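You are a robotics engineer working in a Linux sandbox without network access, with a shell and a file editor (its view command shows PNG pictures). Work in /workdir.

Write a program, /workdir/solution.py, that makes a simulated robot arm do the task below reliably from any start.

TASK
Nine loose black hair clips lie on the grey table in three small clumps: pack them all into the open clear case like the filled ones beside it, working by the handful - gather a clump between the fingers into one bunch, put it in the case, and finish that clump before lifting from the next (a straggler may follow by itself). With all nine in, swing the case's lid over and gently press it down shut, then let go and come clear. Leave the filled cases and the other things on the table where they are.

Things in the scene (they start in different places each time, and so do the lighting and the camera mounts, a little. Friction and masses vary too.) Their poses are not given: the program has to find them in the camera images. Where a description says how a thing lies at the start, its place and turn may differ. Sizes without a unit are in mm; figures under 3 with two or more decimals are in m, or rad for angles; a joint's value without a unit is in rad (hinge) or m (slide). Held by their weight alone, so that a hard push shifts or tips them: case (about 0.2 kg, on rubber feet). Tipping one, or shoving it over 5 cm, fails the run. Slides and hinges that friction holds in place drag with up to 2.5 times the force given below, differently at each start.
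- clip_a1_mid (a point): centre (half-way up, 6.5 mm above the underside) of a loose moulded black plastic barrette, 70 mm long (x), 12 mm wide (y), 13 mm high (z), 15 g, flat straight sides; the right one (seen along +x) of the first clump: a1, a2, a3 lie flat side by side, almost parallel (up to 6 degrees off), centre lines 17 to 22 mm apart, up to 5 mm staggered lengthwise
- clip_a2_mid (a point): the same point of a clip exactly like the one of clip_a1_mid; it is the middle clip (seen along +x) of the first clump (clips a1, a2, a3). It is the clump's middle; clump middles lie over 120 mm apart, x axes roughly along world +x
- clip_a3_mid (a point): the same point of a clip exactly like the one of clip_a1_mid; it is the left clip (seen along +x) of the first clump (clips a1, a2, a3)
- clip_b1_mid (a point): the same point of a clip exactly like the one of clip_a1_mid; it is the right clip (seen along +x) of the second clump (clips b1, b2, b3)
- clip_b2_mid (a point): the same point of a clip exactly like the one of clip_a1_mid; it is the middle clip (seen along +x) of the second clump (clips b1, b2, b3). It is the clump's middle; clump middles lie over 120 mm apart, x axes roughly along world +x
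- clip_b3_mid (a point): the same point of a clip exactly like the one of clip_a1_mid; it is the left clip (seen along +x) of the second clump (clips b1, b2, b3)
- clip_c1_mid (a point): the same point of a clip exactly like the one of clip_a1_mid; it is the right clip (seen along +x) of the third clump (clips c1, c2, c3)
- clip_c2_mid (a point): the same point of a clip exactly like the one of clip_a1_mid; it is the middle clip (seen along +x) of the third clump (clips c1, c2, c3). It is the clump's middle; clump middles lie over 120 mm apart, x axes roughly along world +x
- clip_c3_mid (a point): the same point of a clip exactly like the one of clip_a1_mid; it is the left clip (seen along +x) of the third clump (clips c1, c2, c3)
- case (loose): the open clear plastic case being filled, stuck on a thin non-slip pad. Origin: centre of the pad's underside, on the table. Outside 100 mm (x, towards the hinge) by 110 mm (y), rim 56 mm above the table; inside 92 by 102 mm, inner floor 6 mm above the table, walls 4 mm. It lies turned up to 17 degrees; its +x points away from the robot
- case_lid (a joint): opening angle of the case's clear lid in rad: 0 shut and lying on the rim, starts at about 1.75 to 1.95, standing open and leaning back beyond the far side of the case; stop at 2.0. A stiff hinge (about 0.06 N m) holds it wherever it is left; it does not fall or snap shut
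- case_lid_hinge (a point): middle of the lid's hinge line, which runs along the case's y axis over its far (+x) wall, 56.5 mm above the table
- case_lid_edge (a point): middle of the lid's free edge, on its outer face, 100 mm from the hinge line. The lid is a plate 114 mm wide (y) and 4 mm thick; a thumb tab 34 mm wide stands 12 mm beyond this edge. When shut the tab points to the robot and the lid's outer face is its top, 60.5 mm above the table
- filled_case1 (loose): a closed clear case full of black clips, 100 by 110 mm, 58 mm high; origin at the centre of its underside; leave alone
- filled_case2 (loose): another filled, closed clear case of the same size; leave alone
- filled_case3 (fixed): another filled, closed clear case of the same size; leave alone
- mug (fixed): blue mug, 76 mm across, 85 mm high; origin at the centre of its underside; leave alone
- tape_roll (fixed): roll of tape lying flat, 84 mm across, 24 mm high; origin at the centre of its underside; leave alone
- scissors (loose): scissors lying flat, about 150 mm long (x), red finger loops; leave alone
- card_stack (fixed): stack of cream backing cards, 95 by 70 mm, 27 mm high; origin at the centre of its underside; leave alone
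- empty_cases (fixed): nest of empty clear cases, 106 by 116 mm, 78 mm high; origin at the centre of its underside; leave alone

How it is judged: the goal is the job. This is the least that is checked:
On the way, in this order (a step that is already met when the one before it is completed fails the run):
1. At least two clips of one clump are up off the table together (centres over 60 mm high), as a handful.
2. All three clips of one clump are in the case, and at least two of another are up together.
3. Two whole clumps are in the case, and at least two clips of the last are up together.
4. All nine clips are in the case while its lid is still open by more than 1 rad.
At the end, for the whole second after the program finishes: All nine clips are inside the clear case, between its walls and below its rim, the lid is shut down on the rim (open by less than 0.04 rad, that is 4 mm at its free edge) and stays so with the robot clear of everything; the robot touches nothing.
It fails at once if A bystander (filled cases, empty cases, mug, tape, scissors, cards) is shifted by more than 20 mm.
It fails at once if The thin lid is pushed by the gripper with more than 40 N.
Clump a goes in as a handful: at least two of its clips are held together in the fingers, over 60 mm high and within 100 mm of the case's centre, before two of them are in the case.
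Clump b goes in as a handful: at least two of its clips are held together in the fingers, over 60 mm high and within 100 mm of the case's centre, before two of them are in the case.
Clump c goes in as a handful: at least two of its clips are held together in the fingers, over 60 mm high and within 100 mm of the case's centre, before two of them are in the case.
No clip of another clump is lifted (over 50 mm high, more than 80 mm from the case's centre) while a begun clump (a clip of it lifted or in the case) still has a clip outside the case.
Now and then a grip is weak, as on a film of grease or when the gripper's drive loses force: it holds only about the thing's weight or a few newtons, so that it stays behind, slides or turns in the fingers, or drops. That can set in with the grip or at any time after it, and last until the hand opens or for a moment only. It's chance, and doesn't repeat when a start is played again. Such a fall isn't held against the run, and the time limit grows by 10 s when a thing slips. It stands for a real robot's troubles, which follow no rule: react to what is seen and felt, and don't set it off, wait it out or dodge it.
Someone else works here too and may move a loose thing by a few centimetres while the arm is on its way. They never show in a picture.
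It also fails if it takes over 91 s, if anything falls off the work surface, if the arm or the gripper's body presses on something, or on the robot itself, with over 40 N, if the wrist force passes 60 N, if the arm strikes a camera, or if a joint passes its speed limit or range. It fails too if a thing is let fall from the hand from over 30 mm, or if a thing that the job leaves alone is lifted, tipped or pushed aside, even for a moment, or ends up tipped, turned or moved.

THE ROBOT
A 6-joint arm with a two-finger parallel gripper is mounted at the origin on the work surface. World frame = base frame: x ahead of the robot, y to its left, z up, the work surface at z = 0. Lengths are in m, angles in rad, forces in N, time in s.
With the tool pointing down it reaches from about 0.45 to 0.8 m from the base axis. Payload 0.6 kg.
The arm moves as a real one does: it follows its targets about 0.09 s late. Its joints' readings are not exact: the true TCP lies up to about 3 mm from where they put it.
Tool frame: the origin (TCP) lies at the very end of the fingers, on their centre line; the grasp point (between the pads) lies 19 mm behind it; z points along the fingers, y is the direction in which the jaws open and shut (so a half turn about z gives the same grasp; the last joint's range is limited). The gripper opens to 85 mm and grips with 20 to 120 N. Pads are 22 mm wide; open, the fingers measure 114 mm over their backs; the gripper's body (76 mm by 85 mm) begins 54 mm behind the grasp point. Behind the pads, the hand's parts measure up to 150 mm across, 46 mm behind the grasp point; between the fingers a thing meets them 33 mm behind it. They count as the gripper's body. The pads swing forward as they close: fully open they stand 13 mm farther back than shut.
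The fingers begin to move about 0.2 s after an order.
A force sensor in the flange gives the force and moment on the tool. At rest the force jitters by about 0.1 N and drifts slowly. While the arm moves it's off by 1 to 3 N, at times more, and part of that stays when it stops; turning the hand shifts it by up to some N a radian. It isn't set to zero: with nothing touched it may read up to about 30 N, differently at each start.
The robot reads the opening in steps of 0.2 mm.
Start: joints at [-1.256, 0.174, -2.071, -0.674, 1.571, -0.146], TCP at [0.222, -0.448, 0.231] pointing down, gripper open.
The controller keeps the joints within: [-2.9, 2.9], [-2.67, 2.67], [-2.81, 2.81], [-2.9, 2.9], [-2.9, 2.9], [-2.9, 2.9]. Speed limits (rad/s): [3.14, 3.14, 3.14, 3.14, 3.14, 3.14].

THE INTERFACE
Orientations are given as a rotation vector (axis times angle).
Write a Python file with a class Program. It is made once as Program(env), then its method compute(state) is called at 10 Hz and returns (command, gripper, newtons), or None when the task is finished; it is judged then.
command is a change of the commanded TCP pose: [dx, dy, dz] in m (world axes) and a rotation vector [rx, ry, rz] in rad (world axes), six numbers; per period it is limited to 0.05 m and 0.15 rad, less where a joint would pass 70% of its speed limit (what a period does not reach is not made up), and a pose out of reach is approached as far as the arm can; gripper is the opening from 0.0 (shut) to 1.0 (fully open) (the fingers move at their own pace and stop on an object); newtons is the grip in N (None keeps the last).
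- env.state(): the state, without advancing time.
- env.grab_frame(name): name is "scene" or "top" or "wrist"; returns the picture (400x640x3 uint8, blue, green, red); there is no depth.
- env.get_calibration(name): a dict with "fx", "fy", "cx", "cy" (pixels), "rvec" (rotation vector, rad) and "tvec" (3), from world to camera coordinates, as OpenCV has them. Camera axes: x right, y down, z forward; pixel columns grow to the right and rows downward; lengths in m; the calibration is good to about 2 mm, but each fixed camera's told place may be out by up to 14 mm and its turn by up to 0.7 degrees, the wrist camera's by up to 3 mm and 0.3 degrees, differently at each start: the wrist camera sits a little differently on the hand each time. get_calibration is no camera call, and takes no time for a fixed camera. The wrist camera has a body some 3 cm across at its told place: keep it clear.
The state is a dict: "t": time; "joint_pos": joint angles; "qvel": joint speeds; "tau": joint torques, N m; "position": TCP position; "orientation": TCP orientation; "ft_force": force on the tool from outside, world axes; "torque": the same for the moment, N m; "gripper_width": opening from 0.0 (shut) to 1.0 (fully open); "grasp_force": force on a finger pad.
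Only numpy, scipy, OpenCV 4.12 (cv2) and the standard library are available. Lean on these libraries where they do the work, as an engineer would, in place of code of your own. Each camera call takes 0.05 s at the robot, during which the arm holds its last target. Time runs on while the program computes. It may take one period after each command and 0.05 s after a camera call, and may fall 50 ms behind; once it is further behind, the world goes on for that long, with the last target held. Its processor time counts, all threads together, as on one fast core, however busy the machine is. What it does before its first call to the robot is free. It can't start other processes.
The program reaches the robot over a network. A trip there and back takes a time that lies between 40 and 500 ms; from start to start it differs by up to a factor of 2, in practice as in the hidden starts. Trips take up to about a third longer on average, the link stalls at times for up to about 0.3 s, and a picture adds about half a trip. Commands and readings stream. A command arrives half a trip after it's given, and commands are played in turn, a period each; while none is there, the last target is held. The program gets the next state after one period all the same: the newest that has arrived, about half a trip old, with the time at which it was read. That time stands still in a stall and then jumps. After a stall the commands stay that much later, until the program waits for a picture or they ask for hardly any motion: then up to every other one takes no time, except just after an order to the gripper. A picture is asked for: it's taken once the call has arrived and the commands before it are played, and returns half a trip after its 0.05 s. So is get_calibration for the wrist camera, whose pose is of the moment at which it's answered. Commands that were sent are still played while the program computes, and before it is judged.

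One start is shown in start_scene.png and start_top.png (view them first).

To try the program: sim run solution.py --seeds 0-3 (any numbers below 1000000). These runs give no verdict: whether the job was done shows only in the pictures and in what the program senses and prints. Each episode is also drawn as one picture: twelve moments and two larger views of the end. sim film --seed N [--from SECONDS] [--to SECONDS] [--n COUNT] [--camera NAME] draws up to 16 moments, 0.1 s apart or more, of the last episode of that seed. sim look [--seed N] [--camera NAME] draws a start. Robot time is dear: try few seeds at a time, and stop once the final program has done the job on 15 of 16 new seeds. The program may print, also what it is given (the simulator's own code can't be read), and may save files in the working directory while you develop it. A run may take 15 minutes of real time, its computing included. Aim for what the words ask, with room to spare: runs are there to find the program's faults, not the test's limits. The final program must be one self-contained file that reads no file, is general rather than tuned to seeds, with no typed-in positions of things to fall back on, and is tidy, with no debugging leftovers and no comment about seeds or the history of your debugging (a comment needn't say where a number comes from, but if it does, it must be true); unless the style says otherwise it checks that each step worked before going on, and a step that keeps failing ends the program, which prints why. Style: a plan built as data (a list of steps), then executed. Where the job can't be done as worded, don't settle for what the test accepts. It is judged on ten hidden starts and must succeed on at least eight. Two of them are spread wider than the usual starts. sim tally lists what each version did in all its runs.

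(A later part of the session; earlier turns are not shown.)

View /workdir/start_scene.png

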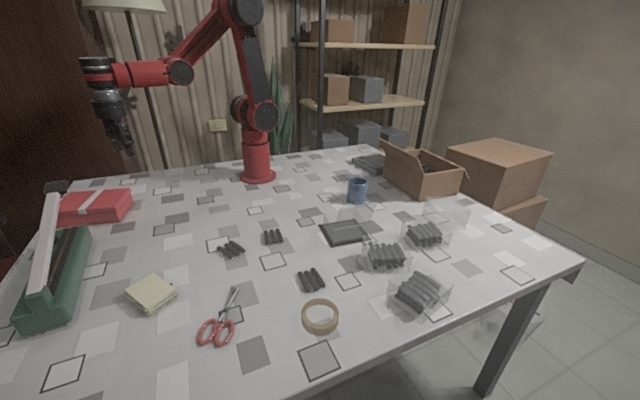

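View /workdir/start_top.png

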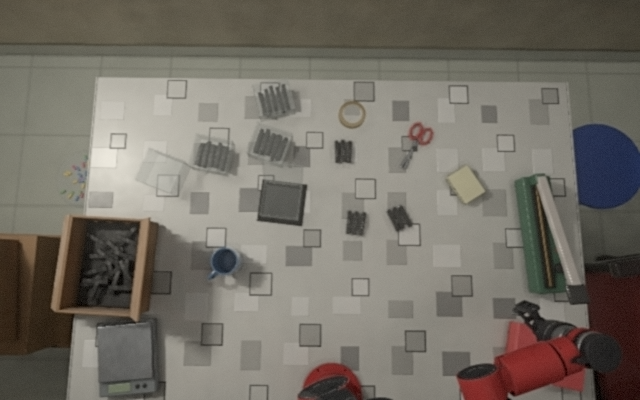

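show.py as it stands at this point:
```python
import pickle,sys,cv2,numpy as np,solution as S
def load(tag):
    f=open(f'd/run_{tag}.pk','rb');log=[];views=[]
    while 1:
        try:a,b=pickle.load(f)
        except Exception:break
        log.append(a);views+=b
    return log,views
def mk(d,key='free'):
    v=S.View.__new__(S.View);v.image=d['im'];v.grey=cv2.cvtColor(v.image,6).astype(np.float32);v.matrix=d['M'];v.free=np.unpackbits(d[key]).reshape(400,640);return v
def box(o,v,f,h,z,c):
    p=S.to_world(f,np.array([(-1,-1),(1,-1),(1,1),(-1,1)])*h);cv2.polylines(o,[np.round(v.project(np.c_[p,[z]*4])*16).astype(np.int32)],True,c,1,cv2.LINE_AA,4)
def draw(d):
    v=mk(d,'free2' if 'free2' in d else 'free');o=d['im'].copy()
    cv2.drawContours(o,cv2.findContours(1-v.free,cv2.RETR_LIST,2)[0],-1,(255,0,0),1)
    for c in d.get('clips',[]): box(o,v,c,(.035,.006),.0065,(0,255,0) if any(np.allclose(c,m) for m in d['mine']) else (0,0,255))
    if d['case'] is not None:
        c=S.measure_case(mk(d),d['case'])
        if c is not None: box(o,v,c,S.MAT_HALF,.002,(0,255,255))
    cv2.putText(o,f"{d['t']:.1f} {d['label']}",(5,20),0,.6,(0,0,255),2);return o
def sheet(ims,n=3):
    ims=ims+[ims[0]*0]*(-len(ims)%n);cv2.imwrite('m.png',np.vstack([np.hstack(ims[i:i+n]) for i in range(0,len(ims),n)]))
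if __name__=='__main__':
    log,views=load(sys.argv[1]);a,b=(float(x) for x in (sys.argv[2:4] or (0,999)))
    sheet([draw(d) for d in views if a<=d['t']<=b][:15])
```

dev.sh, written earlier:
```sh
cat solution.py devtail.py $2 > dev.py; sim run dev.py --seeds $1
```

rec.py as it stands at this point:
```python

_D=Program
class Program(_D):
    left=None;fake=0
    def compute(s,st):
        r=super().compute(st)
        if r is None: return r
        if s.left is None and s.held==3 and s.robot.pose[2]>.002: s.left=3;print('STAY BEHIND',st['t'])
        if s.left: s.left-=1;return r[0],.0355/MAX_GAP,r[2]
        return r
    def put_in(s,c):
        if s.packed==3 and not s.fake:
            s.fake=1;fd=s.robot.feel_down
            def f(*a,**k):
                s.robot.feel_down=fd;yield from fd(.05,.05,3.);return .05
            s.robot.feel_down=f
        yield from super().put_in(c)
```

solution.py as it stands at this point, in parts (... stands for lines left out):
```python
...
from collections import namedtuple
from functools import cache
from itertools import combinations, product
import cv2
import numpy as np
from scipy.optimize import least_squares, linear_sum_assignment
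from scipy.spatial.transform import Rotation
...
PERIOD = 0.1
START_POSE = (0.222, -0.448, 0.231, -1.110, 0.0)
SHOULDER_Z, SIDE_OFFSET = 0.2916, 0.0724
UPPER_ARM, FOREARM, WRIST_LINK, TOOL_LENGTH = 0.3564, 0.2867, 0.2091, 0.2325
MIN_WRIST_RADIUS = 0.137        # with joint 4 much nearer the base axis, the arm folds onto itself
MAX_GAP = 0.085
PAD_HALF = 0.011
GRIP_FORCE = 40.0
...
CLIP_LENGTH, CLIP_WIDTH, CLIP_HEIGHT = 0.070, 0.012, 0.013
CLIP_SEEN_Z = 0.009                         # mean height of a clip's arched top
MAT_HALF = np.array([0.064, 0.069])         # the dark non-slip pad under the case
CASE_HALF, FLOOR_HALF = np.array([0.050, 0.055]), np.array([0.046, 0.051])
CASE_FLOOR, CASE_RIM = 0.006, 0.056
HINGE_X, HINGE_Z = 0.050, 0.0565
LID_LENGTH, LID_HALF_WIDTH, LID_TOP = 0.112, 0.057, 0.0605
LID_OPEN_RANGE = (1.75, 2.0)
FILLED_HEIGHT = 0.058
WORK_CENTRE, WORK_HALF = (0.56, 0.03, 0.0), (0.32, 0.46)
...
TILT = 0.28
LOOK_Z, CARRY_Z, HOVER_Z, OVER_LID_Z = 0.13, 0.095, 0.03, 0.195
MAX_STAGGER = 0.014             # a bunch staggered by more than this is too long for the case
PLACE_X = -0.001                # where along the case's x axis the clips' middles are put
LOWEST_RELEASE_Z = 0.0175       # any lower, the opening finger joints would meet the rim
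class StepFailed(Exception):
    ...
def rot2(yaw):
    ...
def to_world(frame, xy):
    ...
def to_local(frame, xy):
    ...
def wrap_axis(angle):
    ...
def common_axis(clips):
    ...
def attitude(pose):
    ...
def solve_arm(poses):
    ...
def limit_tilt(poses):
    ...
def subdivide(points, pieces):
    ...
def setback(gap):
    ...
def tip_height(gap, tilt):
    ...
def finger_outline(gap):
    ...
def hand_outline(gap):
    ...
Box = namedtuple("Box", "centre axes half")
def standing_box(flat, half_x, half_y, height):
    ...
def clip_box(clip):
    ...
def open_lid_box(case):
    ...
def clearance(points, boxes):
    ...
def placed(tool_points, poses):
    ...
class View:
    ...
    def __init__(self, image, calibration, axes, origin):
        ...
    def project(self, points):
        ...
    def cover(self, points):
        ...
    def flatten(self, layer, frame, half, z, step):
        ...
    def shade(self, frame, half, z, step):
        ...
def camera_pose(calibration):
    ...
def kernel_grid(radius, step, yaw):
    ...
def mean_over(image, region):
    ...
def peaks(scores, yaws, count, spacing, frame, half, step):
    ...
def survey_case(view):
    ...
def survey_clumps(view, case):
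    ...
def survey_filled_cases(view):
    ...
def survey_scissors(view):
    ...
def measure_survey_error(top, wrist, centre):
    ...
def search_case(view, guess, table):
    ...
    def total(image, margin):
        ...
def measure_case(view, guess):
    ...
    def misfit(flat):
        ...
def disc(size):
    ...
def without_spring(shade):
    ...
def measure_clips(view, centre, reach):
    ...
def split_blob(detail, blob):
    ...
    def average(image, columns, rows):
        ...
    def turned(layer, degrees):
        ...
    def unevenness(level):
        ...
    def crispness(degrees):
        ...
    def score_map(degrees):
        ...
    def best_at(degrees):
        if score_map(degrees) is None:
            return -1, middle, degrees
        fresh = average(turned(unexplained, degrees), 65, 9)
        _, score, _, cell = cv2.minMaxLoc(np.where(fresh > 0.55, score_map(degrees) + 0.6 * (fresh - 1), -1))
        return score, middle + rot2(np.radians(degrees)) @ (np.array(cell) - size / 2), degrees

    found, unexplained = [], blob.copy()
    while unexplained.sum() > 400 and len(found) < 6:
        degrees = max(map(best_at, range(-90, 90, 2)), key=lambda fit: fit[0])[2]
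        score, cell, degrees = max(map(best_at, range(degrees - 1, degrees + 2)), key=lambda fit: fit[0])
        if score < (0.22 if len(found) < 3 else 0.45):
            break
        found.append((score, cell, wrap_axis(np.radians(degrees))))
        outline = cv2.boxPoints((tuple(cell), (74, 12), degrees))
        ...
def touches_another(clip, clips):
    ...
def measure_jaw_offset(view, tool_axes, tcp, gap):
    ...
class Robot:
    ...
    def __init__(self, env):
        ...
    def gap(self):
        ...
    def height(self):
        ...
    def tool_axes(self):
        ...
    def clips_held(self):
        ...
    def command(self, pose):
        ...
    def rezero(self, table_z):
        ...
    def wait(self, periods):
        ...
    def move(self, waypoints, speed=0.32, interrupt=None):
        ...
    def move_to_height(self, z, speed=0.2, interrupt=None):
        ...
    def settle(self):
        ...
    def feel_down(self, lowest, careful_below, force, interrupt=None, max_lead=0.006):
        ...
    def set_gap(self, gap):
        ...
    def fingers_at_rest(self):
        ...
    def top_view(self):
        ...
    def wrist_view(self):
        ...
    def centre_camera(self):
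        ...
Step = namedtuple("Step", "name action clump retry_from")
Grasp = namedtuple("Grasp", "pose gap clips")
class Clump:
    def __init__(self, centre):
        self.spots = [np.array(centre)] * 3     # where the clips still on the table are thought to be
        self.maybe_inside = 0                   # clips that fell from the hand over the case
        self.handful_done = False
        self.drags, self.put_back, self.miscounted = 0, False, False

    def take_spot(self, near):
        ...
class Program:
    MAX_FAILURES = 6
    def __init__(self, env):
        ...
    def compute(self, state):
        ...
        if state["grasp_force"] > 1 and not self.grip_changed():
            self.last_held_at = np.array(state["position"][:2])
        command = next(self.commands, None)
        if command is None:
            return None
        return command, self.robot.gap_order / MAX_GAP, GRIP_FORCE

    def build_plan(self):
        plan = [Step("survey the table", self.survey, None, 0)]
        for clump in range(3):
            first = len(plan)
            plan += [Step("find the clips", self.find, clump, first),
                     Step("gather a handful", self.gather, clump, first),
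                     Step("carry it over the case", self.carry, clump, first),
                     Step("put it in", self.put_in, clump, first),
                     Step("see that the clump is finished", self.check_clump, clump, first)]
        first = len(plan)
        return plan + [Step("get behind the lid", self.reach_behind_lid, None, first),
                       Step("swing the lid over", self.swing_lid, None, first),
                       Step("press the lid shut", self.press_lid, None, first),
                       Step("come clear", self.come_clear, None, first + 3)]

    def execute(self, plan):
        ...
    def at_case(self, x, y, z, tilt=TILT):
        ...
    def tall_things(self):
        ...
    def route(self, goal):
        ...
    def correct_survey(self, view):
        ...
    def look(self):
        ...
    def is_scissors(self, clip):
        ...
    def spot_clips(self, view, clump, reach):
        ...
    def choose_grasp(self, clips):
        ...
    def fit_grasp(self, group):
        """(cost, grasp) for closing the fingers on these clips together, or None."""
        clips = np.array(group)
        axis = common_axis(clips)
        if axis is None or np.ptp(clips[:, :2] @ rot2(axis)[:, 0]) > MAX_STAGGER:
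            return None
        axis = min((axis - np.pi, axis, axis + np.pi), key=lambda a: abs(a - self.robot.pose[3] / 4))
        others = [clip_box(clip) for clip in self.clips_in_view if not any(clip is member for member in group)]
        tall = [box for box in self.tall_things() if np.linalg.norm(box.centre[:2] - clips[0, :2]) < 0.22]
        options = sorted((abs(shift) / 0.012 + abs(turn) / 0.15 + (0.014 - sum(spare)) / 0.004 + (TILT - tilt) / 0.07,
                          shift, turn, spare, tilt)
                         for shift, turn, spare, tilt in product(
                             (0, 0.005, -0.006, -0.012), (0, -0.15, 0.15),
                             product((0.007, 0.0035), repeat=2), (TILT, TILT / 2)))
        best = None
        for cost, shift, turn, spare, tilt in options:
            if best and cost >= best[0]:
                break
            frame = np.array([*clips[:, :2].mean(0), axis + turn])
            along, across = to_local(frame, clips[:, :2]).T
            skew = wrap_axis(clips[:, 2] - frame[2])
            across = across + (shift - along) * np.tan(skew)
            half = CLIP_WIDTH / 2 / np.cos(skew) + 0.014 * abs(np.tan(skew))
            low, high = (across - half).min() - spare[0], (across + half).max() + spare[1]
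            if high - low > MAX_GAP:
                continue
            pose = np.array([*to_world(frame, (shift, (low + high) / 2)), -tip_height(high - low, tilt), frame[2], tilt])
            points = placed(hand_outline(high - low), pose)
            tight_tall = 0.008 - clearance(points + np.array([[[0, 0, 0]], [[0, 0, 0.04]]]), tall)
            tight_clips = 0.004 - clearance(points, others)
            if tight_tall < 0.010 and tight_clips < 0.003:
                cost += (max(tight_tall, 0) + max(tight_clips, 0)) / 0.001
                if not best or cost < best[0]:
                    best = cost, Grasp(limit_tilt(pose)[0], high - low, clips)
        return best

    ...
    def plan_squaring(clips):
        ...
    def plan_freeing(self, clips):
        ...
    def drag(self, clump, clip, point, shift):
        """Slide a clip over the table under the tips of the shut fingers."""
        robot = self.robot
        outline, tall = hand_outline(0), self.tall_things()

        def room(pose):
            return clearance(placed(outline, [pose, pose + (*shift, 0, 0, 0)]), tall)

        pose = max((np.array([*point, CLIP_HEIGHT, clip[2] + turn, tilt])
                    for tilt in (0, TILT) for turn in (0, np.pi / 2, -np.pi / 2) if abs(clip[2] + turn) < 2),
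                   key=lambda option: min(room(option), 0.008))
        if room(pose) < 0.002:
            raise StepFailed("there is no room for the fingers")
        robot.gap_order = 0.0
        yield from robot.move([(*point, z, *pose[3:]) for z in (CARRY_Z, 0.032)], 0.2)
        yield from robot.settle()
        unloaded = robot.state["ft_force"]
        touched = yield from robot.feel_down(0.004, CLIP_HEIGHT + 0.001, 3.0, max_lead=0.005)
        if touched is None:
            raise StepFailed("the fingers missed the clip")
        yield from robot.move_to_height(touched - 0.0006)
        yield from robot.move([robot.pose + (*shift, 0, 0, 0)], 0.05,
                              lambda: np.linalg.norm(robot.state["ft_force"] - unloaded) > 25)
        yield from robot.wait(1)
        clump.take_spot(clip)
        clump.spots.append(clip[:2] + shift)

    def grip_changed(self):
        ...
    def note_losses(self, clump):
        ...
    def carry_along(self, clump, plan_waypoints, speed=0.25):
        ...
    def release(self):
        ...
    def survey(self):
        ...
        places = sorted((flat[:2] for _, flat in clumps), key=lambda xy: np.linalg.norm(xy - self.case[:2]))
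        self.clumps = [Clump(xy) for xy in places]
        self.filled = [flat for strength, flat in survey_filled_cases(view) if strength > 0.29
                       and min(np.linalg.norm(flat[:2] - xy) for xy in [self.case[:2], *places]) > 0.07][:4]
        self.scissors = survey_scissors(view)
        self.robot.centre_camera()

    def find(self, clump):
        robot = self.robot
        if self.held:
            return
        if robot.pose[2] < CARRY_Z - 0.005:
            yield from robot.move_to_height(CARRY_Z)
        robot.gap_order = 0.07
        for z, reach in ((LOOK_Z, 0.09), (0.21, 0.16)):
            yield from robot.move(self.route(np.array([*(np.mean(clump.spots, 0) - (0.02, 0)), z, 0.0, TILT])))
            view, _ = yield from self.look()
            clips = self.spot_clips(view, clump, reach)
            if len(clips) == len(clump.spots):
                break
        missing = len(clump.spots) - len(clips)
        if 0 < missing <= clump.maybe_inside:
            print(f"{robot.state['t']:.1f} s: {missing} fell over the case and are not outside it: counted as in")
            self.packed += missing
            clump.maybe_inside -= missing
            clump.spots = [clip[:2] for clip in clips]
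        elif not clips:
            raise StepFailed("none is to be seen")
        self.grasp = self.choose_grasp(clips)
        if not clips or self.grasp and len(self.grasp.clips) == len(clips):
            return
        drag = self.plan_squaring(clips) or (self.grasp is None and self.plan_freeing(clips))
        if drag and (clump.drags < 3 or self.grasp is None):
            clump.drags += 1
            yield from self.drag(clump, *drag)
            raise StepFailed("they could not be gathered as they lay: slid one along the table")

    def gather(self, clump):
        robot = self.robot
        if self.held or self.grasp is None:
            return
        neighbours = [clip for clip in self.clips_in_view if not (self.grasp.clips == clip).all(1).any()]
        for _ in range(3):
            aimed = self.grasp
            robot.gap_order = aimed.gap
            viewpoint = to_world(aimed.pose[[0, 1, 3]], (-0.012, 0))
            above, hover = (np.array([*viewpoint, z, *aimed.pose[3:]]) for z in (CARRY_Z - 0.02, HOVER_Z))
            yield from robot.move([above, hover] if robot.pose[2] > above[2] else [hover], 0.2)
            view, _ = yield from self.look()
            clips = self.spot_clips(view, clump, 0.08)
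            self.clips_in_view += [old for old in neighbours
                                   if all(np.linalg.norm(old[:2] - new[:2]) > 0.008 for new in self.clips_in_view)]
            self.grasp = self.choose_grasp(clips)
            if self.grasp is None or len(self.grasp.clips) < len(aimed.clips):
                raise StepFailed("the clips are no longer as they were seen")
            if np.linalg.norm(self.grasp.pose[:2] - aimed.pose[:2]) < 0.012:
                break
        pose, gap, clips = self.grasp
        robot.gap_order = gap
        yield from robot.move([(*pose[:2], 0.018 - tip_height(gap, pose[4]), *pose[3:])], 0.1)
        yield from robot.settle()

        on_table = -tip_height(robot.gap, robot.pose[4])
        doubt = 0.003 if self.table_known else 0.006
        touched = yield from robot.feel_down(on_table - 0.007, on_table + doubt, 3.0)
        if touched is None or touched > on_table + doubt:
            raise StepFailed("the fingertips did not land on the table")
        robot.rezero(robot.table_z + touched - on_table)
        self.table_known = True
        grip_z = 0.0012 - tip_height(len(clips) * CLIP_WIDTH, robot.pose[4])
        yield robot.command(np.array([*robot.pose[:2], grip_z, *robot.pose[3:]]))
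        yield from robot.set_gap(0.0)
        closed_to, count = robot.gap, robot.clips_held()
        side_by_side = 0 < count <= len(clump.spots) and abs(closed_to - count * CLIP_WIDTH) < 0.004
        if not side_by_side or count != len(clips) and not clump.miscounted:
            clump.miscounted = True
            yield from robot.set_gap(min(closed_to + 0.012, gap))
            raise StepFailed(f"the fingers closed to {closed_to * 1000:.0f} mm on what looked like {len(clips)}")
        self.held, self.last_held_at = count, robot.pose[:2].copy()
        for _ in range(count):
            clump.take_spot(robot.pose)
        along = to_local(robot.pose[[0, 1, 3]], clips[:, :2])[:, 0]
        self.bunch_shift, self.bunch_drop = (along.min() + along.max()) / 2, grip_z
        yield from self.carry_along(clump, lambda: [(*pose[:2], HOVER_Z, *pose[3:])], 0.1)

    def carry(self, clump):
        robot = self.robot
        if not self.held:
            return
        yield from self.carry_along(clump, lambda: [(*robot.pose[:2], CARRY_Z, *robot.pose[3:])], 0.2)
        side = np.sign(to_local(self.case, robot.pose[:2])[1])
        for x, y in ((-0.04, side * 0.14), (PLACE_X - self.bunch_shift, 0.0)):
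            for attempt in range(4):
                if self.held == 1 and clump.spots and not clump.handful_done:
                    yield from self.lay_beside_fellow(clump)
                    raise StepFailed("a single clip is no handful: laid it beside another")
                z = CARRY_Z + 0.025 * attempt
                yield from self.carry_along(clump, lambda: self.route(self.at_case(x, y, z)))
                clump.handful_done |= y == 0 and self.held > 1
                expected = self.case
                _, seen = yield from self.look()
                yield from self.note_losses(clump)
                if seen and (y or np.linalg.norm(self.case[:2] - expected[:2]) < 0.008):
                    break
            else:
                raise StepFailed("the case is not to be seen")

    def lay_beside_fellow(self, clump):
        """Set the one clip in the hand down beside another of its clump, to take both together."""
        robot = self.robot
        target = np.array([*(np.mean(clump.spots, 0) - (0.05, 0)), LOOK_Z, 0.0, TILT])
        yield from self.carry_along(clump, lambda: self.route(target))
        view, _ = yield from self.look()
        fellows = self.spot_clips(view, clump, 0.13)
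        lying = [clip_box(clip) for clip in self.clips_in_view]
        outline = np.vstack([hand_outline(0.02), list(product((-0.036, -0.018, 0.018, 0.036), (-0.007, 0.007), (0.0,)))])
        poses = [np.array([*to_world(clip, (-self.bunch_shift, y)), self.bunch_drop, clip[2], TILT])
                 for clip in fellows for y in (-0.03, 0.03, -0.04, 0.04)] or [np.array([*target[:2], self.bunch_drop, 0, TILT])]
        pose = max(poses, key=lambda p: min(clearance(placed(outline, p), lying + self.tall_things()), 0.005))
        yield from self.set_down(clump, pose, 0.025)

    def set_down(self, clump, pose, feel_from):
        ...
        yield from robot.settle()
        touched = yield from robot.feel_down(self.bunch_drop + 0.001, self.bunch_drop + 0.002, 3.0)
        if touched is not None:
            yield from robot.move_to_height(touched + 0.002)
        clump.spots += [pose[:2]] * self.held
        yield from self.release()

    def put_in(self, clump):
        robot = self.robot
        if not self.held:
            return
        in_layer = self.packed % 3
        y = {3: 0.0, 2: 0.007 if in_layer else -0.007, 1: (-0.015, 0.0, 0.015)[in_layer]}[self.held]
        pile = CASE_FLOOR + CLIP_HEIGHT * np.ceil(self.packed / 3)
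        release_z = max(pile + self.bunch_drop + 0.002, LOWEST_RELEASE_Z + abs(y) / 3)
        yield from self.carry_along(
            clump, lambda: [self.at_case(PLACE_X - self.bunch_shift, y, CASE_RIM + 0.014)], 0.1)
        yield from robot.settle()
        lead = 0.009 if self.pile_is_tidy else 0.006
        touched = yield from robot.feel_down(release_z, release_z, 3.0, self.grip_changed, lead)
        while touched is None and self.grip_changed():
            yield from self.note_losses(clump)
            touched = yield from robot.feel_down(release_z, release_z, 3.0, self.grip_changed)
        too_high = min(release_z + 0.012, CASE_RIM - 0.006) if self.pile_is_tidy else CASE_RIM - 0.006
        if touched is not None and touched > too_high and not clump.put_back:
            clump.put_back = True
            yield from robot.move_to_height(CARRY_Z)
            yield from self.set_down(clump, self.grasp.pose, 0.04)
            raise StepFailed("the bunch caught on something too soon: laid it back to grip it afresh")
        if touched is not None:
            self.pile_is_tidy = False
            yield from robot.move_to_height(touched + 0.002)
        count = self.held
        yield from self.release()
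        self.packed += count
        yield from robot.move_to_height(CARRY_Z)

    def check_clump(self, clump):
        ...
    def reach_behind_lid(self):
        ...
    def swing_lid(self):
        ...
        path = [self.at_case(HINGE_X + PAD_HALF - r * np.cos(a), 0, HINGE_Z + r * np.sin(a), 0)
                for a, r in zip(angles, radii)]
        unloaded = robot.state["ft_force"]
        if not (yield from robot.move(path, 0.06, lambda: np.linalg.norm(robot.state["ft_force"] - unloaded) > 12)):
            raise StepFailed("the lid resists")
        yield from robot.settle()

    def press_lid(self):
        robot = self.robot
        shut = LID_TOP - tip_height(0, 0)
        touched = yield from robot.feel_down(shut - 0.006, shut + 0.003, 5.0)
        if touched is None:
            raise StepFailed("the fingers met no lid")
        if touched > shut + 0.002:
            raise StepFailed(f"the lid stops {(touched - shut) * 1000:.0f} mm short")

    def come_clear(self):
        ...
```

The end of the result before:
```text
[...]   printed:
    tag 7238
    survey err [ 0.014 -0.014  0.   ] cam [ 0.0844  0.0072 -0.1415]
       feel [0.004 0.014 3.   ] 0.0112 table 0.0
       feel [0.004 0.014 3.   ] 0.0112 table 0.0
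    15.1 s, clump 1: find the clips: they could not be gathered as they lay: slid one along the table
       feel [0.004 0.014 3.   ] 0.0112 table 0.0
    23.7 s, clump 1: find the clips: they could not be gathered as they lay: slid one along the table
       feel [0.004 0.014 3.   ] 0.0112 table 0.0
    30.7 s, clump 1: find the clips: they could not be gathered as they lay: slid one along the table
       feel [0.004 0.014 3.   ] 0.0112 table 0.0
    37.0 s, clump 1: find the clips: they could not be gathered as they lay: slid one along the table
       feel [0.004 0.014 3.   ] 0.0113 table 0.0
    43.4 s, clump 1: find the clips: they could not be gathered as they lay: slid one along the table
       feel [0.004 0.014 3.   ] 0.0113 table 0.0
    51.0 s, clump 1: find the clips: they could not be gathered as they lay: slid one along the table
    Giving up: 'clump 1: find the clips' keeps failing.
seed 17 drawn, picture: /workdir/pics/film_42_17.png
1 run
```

```bash
cd /workdir; python3 show.py 7238 0 26
```

View /workdir/m.png

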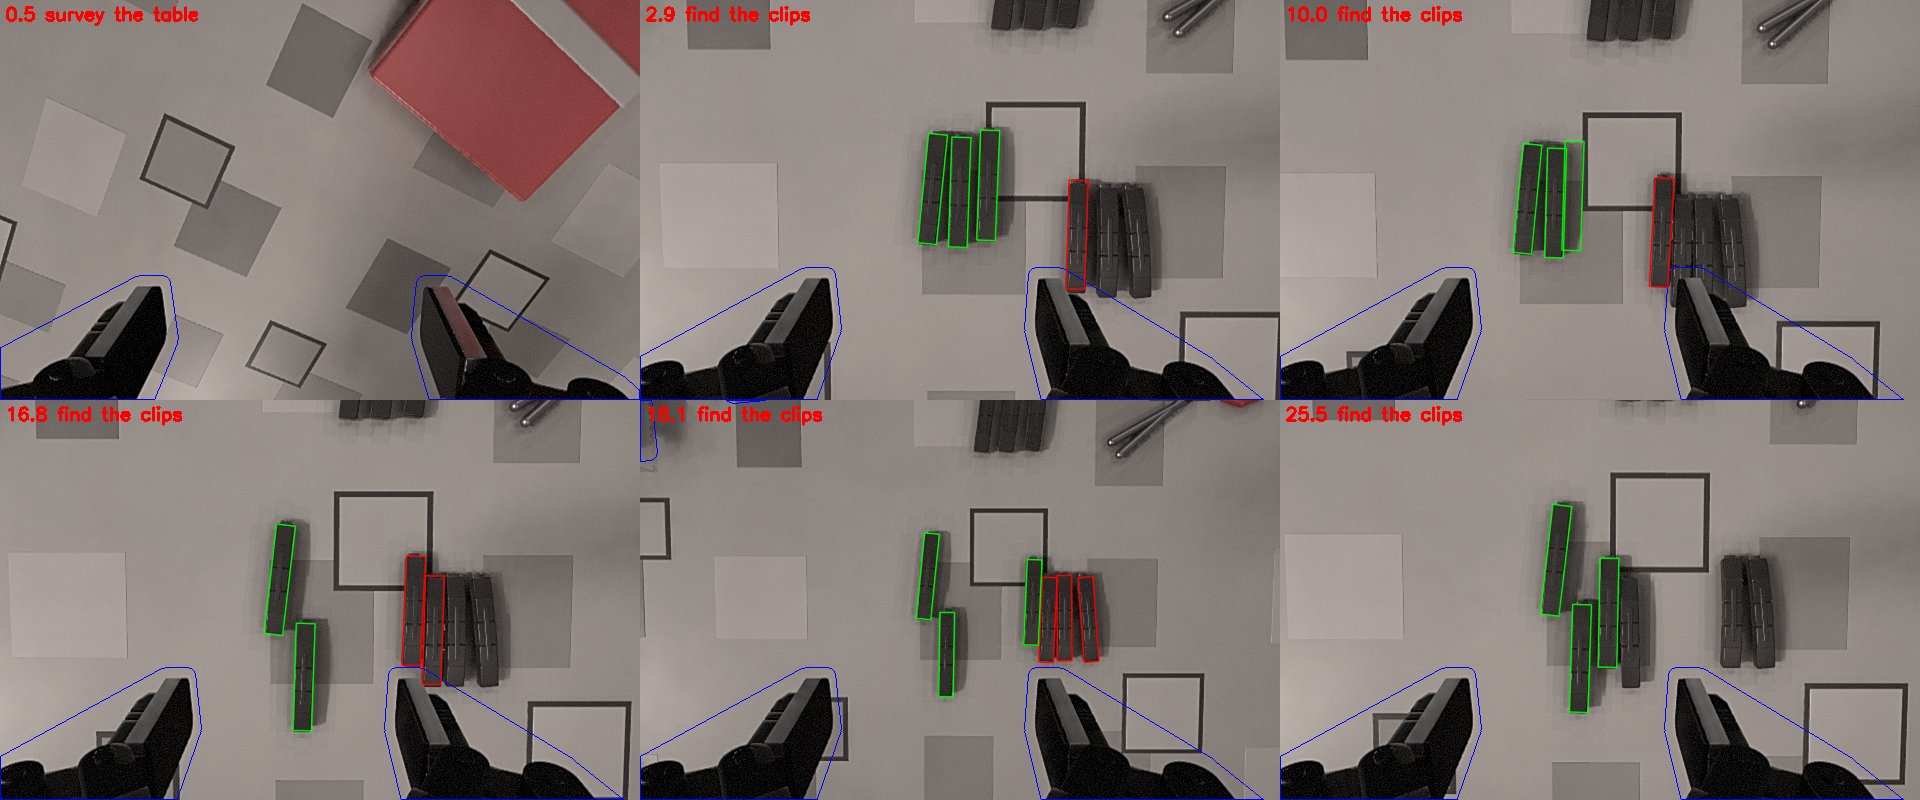

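```bash
cd /workdir; python3 - <<'E'
s=open('solution.py').read()
def rep(a,b):
    global s
    assert s.count(a)==1,(s.count(a),a)
    s=s.replace(a,b)
rep("""        found.append((score, cell, wrap_axis(np.radians(degrees))))
""","""        is_shadow = any(score < min(0.4, 0.55 * clearer) and np.linalg.norm(cell - place) < 14
                        for clearer, place, _ in found)
        if not is_shadow:
            found.append((score, cell, wrap_axis(np.radians(degrees))))
""")
rep("""        outline, tall = hand_outline(0), self.tall_things()
""","""        outline, tall = hand_outline(0), self.tall_things()
        along, across = to_local(clip, np.array(self.clips_in_view)[:, :2]).T
        touching = across[(abs(along) < 0.045) & (abs(across) > 0.002) & (abs(across) < 0.016)]
        point = point - rot2(clip[2]) @ (0, 0.004 * np.sign(np.sign(touching).sum()))
""")
open('solution.py','w').write(s)
E
sed -i 's/,\.0355\/MAX_GAP/,.039\/MAX_GAP/; s/s.left=3;print/s.left=5;print/; s/if s.packed==3 and not s.fake/if 0/' rec.py; bash dev.sh 11 rec2.py; bash dev.sh 18 rec.py
```

```text
seed 11: stopped at 91.01 s: out of time (91.01 s, 2.26 s of it while the program computed)
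  peaks (forces smoothed over 0.04 s; joint_speed as a share of its limit): {'wrist_N': 17.19, 'joint_speed': 0.46}
  printed:
    tag 6984
    survey err [0.01 0.   0.  ] cam [ 0.0844  0.0056 -0.1415]
       feel [0.004 0.014 3.   ] 0.0115 table 0.0
    [9.8-15.1] gather a handful gap=10.6 case=[ 0.542  0.33  -0.3  ] grasp=[ 0.4272 -0.0566  0.0002 -0.2094  0.28  ] 0.026 n=1
       feel [0.0028 0.0038 3.    ] 0.0149 table 0.0001
    19.9 s, clump 1: carry it over the case: a single clip is no handful: laid it beside another
       feel [0.004 0.014 3.   ] 0.0173 table 0.0001
    28.0 s, clump 1: find the clips: they could not be gathered as they lay: slid one along the table
    [29.8-34.7] gather a handful gap=22.5 case=[ 0.542  0.33  -0.3  ] grasp=[ 0.4684  0.026  -0.0017 -0.0349  0.28  ] 0.044 n=2
    [38.8-42.5] put it in gap=28.5 case=[ 0.5459  0.3288 -0.2785]
    42.5 s, clump 1: see that the clump is finished: 1 of its clips are not yet in the case
    [44.5-49.8] gather a handful gap=10.6 case=[ 0.5459  0.3288 -0.2785] grasp=[ 0.5259  0.0061  0.0002 -0.2443  0.28  ] 0.026 n=1
    [53.4-57.3] put it in gap=16.6 case=[ 0.5462  0.3286 -0.279 ]
    [59.8-65.0] gather a handful gap=34.3 case=[ 0.5462  0.3286 -0.279 ] grasp=[ 0.6348 -0.1804 -0.0059 -0.1687  0.28  ] 0.065 n=3
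    [69.7-73.3] put it in gap=40.3 case=[ 0.546   0.3288 -0.2775]
    [76.2-81.9] gather a handful gap=34.5 case=[ 0.546   0.3288 -0.2775] grasp=[ 0.3912 -0.2479 -0.0057 -0.7854  0.28  ] 0.065 n=3
    [86.7-89.9] put it in gap=40.5 case=[ 0.5461  0.3286 -0.2786]
    [89.9-90.9] get behind the lid gap=40.5 case=[ 0.5461  0.3286 -0.2786]
seed 11 drawn, picture: /workdir/pics/film_43_11.png
1 run
seed 18: ran (62.78 s, 2.05 s of it while the program computed)
  peaks (forces smoothed over 0.04 s; joint_speed as a share of its limit): {'wrist_N': 13.8, 'joint_speed': 0.48}; upsets: ['case was moved 35 mm at 2.8 s']
  printed:
    tag 6138
    survey err [-0.008 -0.008  0.   ] cam [ 0.0844  0.0061 -0.1416]
    STAY BEHIND 8.1667
    8.9 s: 3 of 3 clips slipped from the fingers
    [3.4-8.9] gather a handful gap=39.1 case=[ 0.4411  0.2637 -0.2315] grasp=[ 0.4263  0.0936 -0.0059 -0.1163  0.28  ] 0.065 n=3
    8.9 s, clump 1: gather a handful: the hand is empty
    [10.4-14.9] gather a handful gap=34.5 case=[ 0.4408  0.2634 -0.23  ] grasp=[ 0.4263  0.0936 -0.0026 -0.1222  0.28  ] 0.050 n=3
    [17.9-21.4] put it in gap=40.5 case=[ 0.4421  0.265  -0.221 ]
    [23.6-28.5] gather a handful gap=34.3 case=[ 0.4421  0.265  -0.221 ] grasp=[ 0.5246 -0.1475 -0.0056  0.064   0.28  ] 0.064 n=3
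    [32.7-36.2] put it in gap=40.3 case=[ 0.442   0.2657 -0.2256]
    [38.6-44.0] gather a handful gap=34.3 case=[ 0.442   0.2657 -0.2256] grasp=[ 0.636  -0.1517 -0.0059  0.5759  0.28  ] 0.065 n=3
    [48.8-52.0] put it in gap=40.3 case=[ 0.4422  0.2658 -0.2305]
    [52.0-55.0] get behind the lid gap=0.0 case=[ 0.4416  0.2652 -0.2259]
       feel [0.053 0.062 5.   ] 0.0593 table -0.0003
    61.4 s: 9 clips packed and the lid shut.
seed 18 drawn, picture: /workdir/pics/film_44_18.png
1 run
```

```bash
cd /workdir; python3 show.py 6984 9 30
```

View /workdir/m.png

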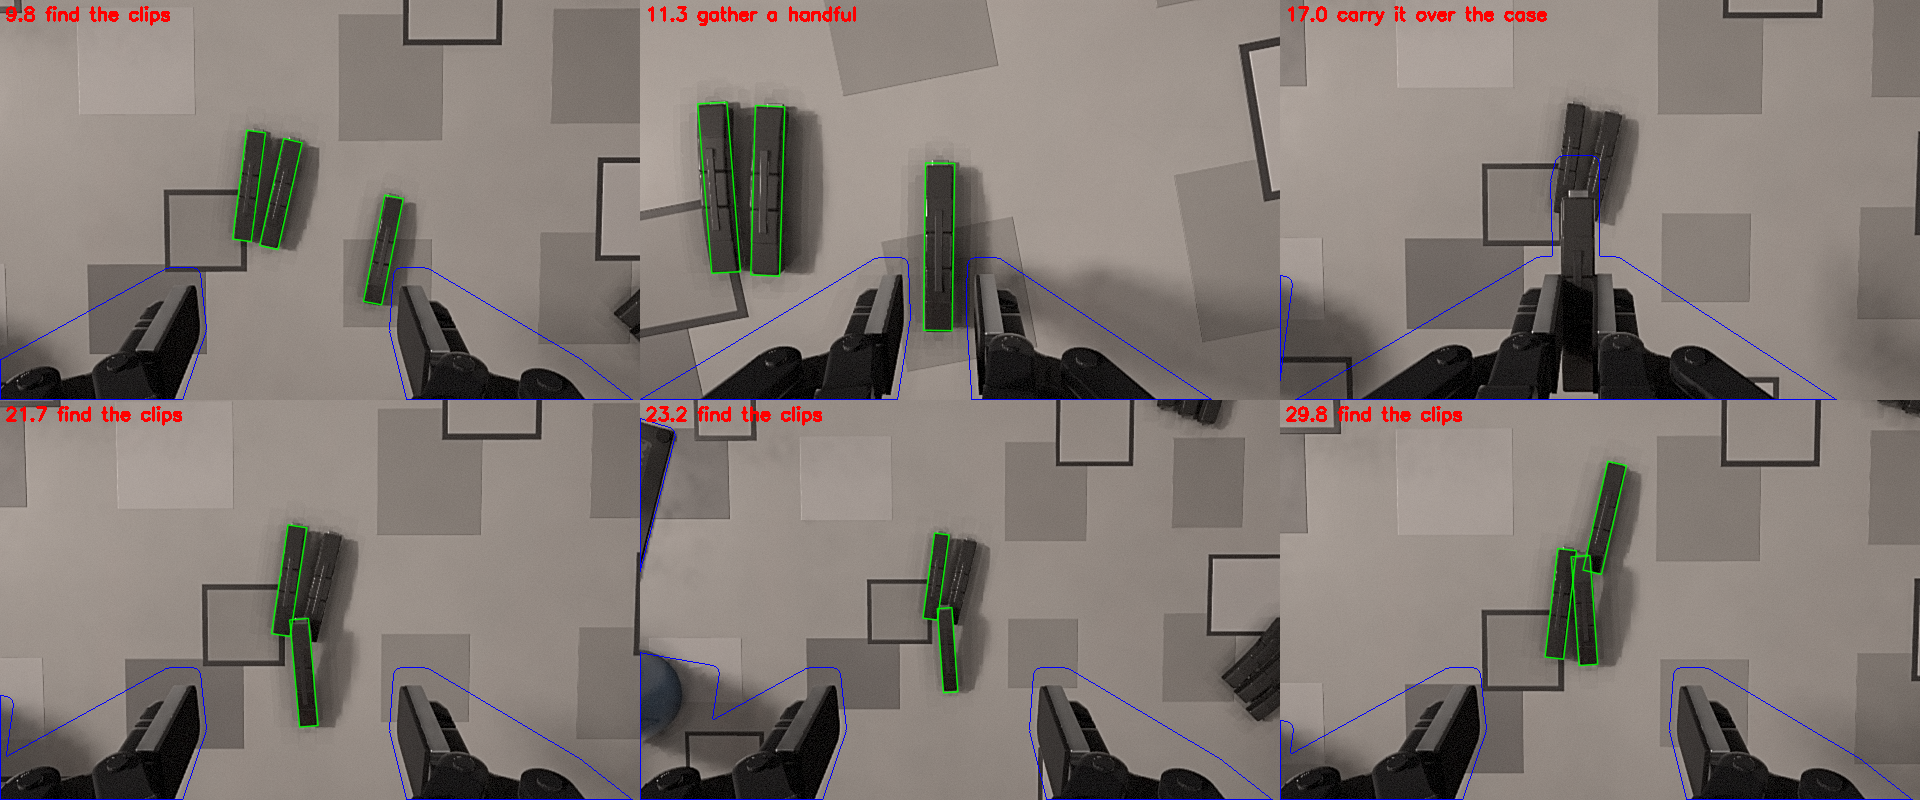

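```bash
cd /workdir; python3 - <<'E'
s=open('solution.py').read()
def span(a,b,new):
    global s
    i=s.index(a);j=s.index(b,i);s=s[:i]+new+s[j:]
span("        robot = self.robot\n        target = np.array","        yield from self.set_down(clump, pose, 0.025)",'''        centre = np.mean(clump.spots, 0)
        aside = centre + (-0.04, 0.09 * np.sign(centre[1] - self.case[1]))     # so that the held clip hides none
        yield from self.carry_along(clump, lambda: self.route(np.array([*aside, LOOK_Z, 0.0, TILT])))
        view, _ = yield from self.look()
        fellows = self.spot_clips(view, clump, 0.13)
        things = [clip_box(clip) for clip in self.clips_in_view] + self.tall_things()
        held_clip = list(product(np.linspace(-0.036, 0.036, 5), (-0.007, 0.007), (0.0,)))
        outline = np.vstack([hand_outline(0.02), held_clip])
        places = [(*to_world(clip, (-self.bunch_shift, y)), clip[2])
                  for y in (-0.028, 0.028, -0.04, 0.04) for clip in fellows] or [(*aside, 0.0)]
        pose = max((np.array([x, y, self.bunch_drop, yaw, TILT]) for x, y, yaw in places),
                   key=lambda option: min(clearance(placed(outline, option), things), 0.004))
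''')
open('solution.py','w').write(s)
E
cat >> rec2.py <<'E'
    def check_clump(s,c):
        yield from super().check_clump(c)
        s.commands=iter(())
E
bash dev.sh 11 rec2.py; awk 'length>120{print FILENAME":"NR": "length}' solution.py; python3 -m pyflakes solution.py
```

```text
seed 11: ran (36.89 s, 0.92 s of it while the program computed)
  peaks (forces smoothed over 0.04 s; joint_speed as a share of its limit): {'wrist_N': 12.86, 'joint_speed': 0.46}
  printed:
    tag 6984
    survey err [0.01 0.   0.  ] cam [ 0.0844  0.0055 -0.1415]
       feel [0.004 0.014 3.   ] 0.0115 table 0.0
    [9.8-15.0] gather a handful gap=10.6 case=[ 0.542  0.33  -0.3  ] grasp=[ 0.4273 -0.0566  0.0002 -0.192   0.28  ] 0.026 n=1
       feel [0.0028 0.0038 3.    ] 0.0068 table 0.0002
    20.4 s, clump 1: carry it over the case: a single clip is no handful: laid it beside another
    [22.1-27.6] gather a handful gap=34.3 case=[ 0.542  0.33  -0.3  ] grasp=[ 0.456   0.0021 -0.0122 -0.1978  0.28  ] 0.085 n=3
    [31.5-35.2] put it in gap=40.3 case=[ 0.5457  0.329  -0.2783]
seed 11 drawn, picture: /workdir/pics/film_45_11.png
1 run
solution.py:848: 121
```

```bash
cd /workdir; python3 - <<'E'
s=open('solution.py').read()
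def rep(a,b):
    global s
    assert s.count(a)==1,(s.count(a),a)
    s=s.replace(a,b)
rep("""            pose = np.array([*to_world(frame, (shift, (low + high) / 2)), -tip_height(high - low, tilt), frame[2], tilt])
""","""            middle = to_world(frame, (shift, (low + high) / 2))
            pose = np.array([*middle, -tip_height(high - low, tilt), frame[2], tilt])
""")
rep('''        """(cost, grasp) for closing the fingers on these clips together, or None."""''','''        """(cost, grasp) for closing the fingers on these clips together, or None.

        In a tight place the hand may shift along the clips, turn, open less or stand straighter.
        """''')
rep("""        self.drags, self.put_back, self.miscounted = 0, False, False
""","""        self.drags, self.put_back, self.miscounted = 0, False, False     # remedies already tried
""")
rep("self.handful_done = False\n","self.handful_done = False               # two or more have been held over the case together\n")
rep("""    def find(self, clump):
""","""    def find(self, clump):
        \"\"\"Look for the clump's clips from above and choose a grasp, tidying them first if need be.\"\"\"
""")
rep("""    def gather(self, clump):
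""","""    def gather(self, clump):
        \"\"\"Look again from close by, feel for the table, sweep the clips together and lift them.\"\"\"
""")
rep("""    def carry(self, clump):
""","""    def carry(self, clump):
        \"\"\"Bring the bunch over the case, measuring the case first from beside it and then from above.\"\"\"
""")
rep("""    def put_in(self, clump):
""","""    def put_in(self, clump):
        \"\"\"Lower the bunch onto the floor or the pile and let go; part layers go to one side.\"\"\"
""")
rep("""    def press_lid(self):
""","""    def press_lid(self):
        \"\"\"Press until the lid stops; the height at which it does tells whether it is shut.\"\"\"
""")
rep("""    def build_plan(self):
""","""    def build_plan(self):
        \"\"\"The list of steps.  Clumps are numbered from the one nearest the case outwards.\"\"\"
""")
open('solution.py','w').write(s)
E
sed -n 1,52p solution.py; sim run solution.py --seeds 1001-1008
```

```text
"""Pack three clumps of hair clips into a clear case, by the handful, and shut its lid.

The top camera gives the rough layout; the wrist camera measures clips and case just before
they are touched; the gripper's opening counts the clips in the hand; the force sensor finds
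the table and the shut lid.  The hand works leaning back towards the robot, which keeps the
wrist camera clear of the open lid and makes it look straight down.

A hand pose is (x, y, z, yaw, tilt); a flat pose is (x, y, yaw).  Units: m, rad, N, s.
"""
from collections import namedtuple
from functools import cache
from itertools import combinations, product

import cv2
import numpy as np
from scipy.optimize import least_squares, linear_sum_assignment
from scipy.spatial.transform import Rotation

cv2.setNumThreads(1)

# Robot
PERIOD = 0.1
START_POSE = (0.222, -0.448, 0.231, -1.110, 0.0)
SHOULDER_Z, SIDE_OFFSET = 0.2916, 0.0724
UPPER_ARM, FOREARM, WRIST_LINK, TOOL_LENGTH = 0.3564, 0.2867, 0.2091, 0.2325
MIN_WRIST_RADIUS = 0.137        # with joint 4 much nearer the base axis, the arm folds onto itself
MAX_GAP = 0.085
PAD_HALF = 0.011
GRIP_FORCE = 40.0

# Things
CLIP_LENGTH, CLIP_WIDTH, CLIP_HEIGHT = 0.070, 0.012, 0.013
CLIP_SEEN_Z = 0.009                         # mean height of a clip's arched top
MAT_HALF = np.array([0.064, 0.069])         # the dark non-slip pad under the case
CASE_HALF, FLOOR_HALF = np.array([0.050, 0.055]), np.array([0.046, 0.051])
CASE_FLOOR, CASE_RIM = 0.006, 0.056
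HINGE_X, HINGE_Z = 0.050, 0.0565
LID_LENGTH, LID_HALF_WIDTH, LID_TOP = 0.112, 0.057, 0.0605
LID_OPEN_RANGE = (1.75, 2.0)
FILLED_HEIGHT = 0.058
WORK_CENTRE, WORK_HALF = (0.56, 0.03, 0.0), (0.32, 0.46)

# Working heights and attitude
TILT = 0.28
LOOK_Z, CARRY_Z, HOVER_Z, OVER_LID_Z = 0.13, 0.095, 0.03, 0.195
MAX_STAGGER = 0.014             # a bunch staggered by more than this is too long for the case
PLACE_X = -0.001                # where along the case's x axis the clips' middles are put
LOWEST_RELEASE_Z = 0.0175       # any lower, the opening finger joints would meet the rim


class StepFailed(Exception):
    """A step did not have the effect it should have."""
seed 1001: stopped at 21.49 s: the force at the wrist passed 60 N (21.49 s, 0.99 s of it while the program computed)
  peaks (forces smoothed over 0.04 s; joint_speed as a share of its limit): {'wrist_N': 60.49, 'joint_speed': 0.53}; upsets: ['case was moved 31 mm at 3.8 s']
seed 1002: ran (58.53 s, 1.42 s of it while the program computed)
  peaks (forces smoothed over 0.04 s; joint_speed as a share of its limit): {'wrist_N': 17.84, 'joint_speed': 0.43}
  printed:
    57.1 s: 9 clips packed and the lid shut.
seed 1003: ran (55.7 s, 1.6 s of it while the program computed)
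  peaks (forces smoothed over 0.04 s; joint_speed as a share of its limit): {'wrist_N': 16.55, 'joint_speed': 0.4}; upsets: ['case was moved 34 mm at 2.4 s']
  printed:
    54.4 s: 9 clips packed and the lid shut.
seed 1004: ran (53.54 s, 2.02 s of it while the program computed)
  peaks (forces smoothed over 0.04 s; joint_speed as a share of its limit): {'wrist_N': 11.79, 'joint_speed': 0.4}; upsets: ['case was moved 32 mm at 2.4 s']
  printed:
    52.2 s: 9 clips packed and the lid shut.
seed 1005: ran (54.0 s, 1.91 s of it while the program computed)
  peaks (forces smoothed over 0.04 s; joint_speed as a share of its limit): {'wrist_N': 14.09, 'joint_speed': 0.47}
  printed:
    52.6 s: 9 clips packed and the lid shut.
seed 1006: ran (57.91 s, 1.61 s of it while the program computed)
  peaks (forces smoothed over 0.04 s; joint_speed as a share of its limit): {'wrist_N': 14.76, 'joint_speed': 0.45}; upsets: ['case was moved 27 mm at 10.0 s']
  printed:
    56.5 s: 9 clips packed and the lid shut.
seed 1007: ran (56.92 s, 1.48 s of it while the program computed)
  peaks (forces smoothed over 0.04 s; joint_speed as a share of its limit): {'wrist_N': 15.25, 'joint_speed': 0.39}; upsets: ['case was moved 19 mm at 3.5 s']
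  printed:
    55.5 s: 9 clips packed and the lid shut.
seed 1008: ran (56.44 s, 1.55 s of it while the program computed)
  peaks (forces smoothed over 0.04 s; joint_speed as a share of its limit): {'wrist_N': 17.04, 'joint_speed': 0.47}; upsets: ['case was moved 19 mm at 2.2 s']
  printed:
    55.0 s: 9 clips packed and the lid shut.
seed 1001 drawn, picture: /workdir/pics/film_53_1001.png
seed 1002 drawn, picture: /workdir/pics/film_53_1002.png
seed 1003 drawn, picture: /workdir/pics/film_53_1003.png
seed 1004 drawn, picture: /workdir/pics/film_53_1004.png
seed 1005 drawn, picture: /workdir/pics/film_53_1005.png
seed 1006 drawn, picture: /workdir/pics/film_53_1006.png
seed 1007 drawn, picture: /workdir/pics/film_53_1007.png
seed 1008 drawn, picture: /workdir/pics/film_53_1008.png
8 run
```

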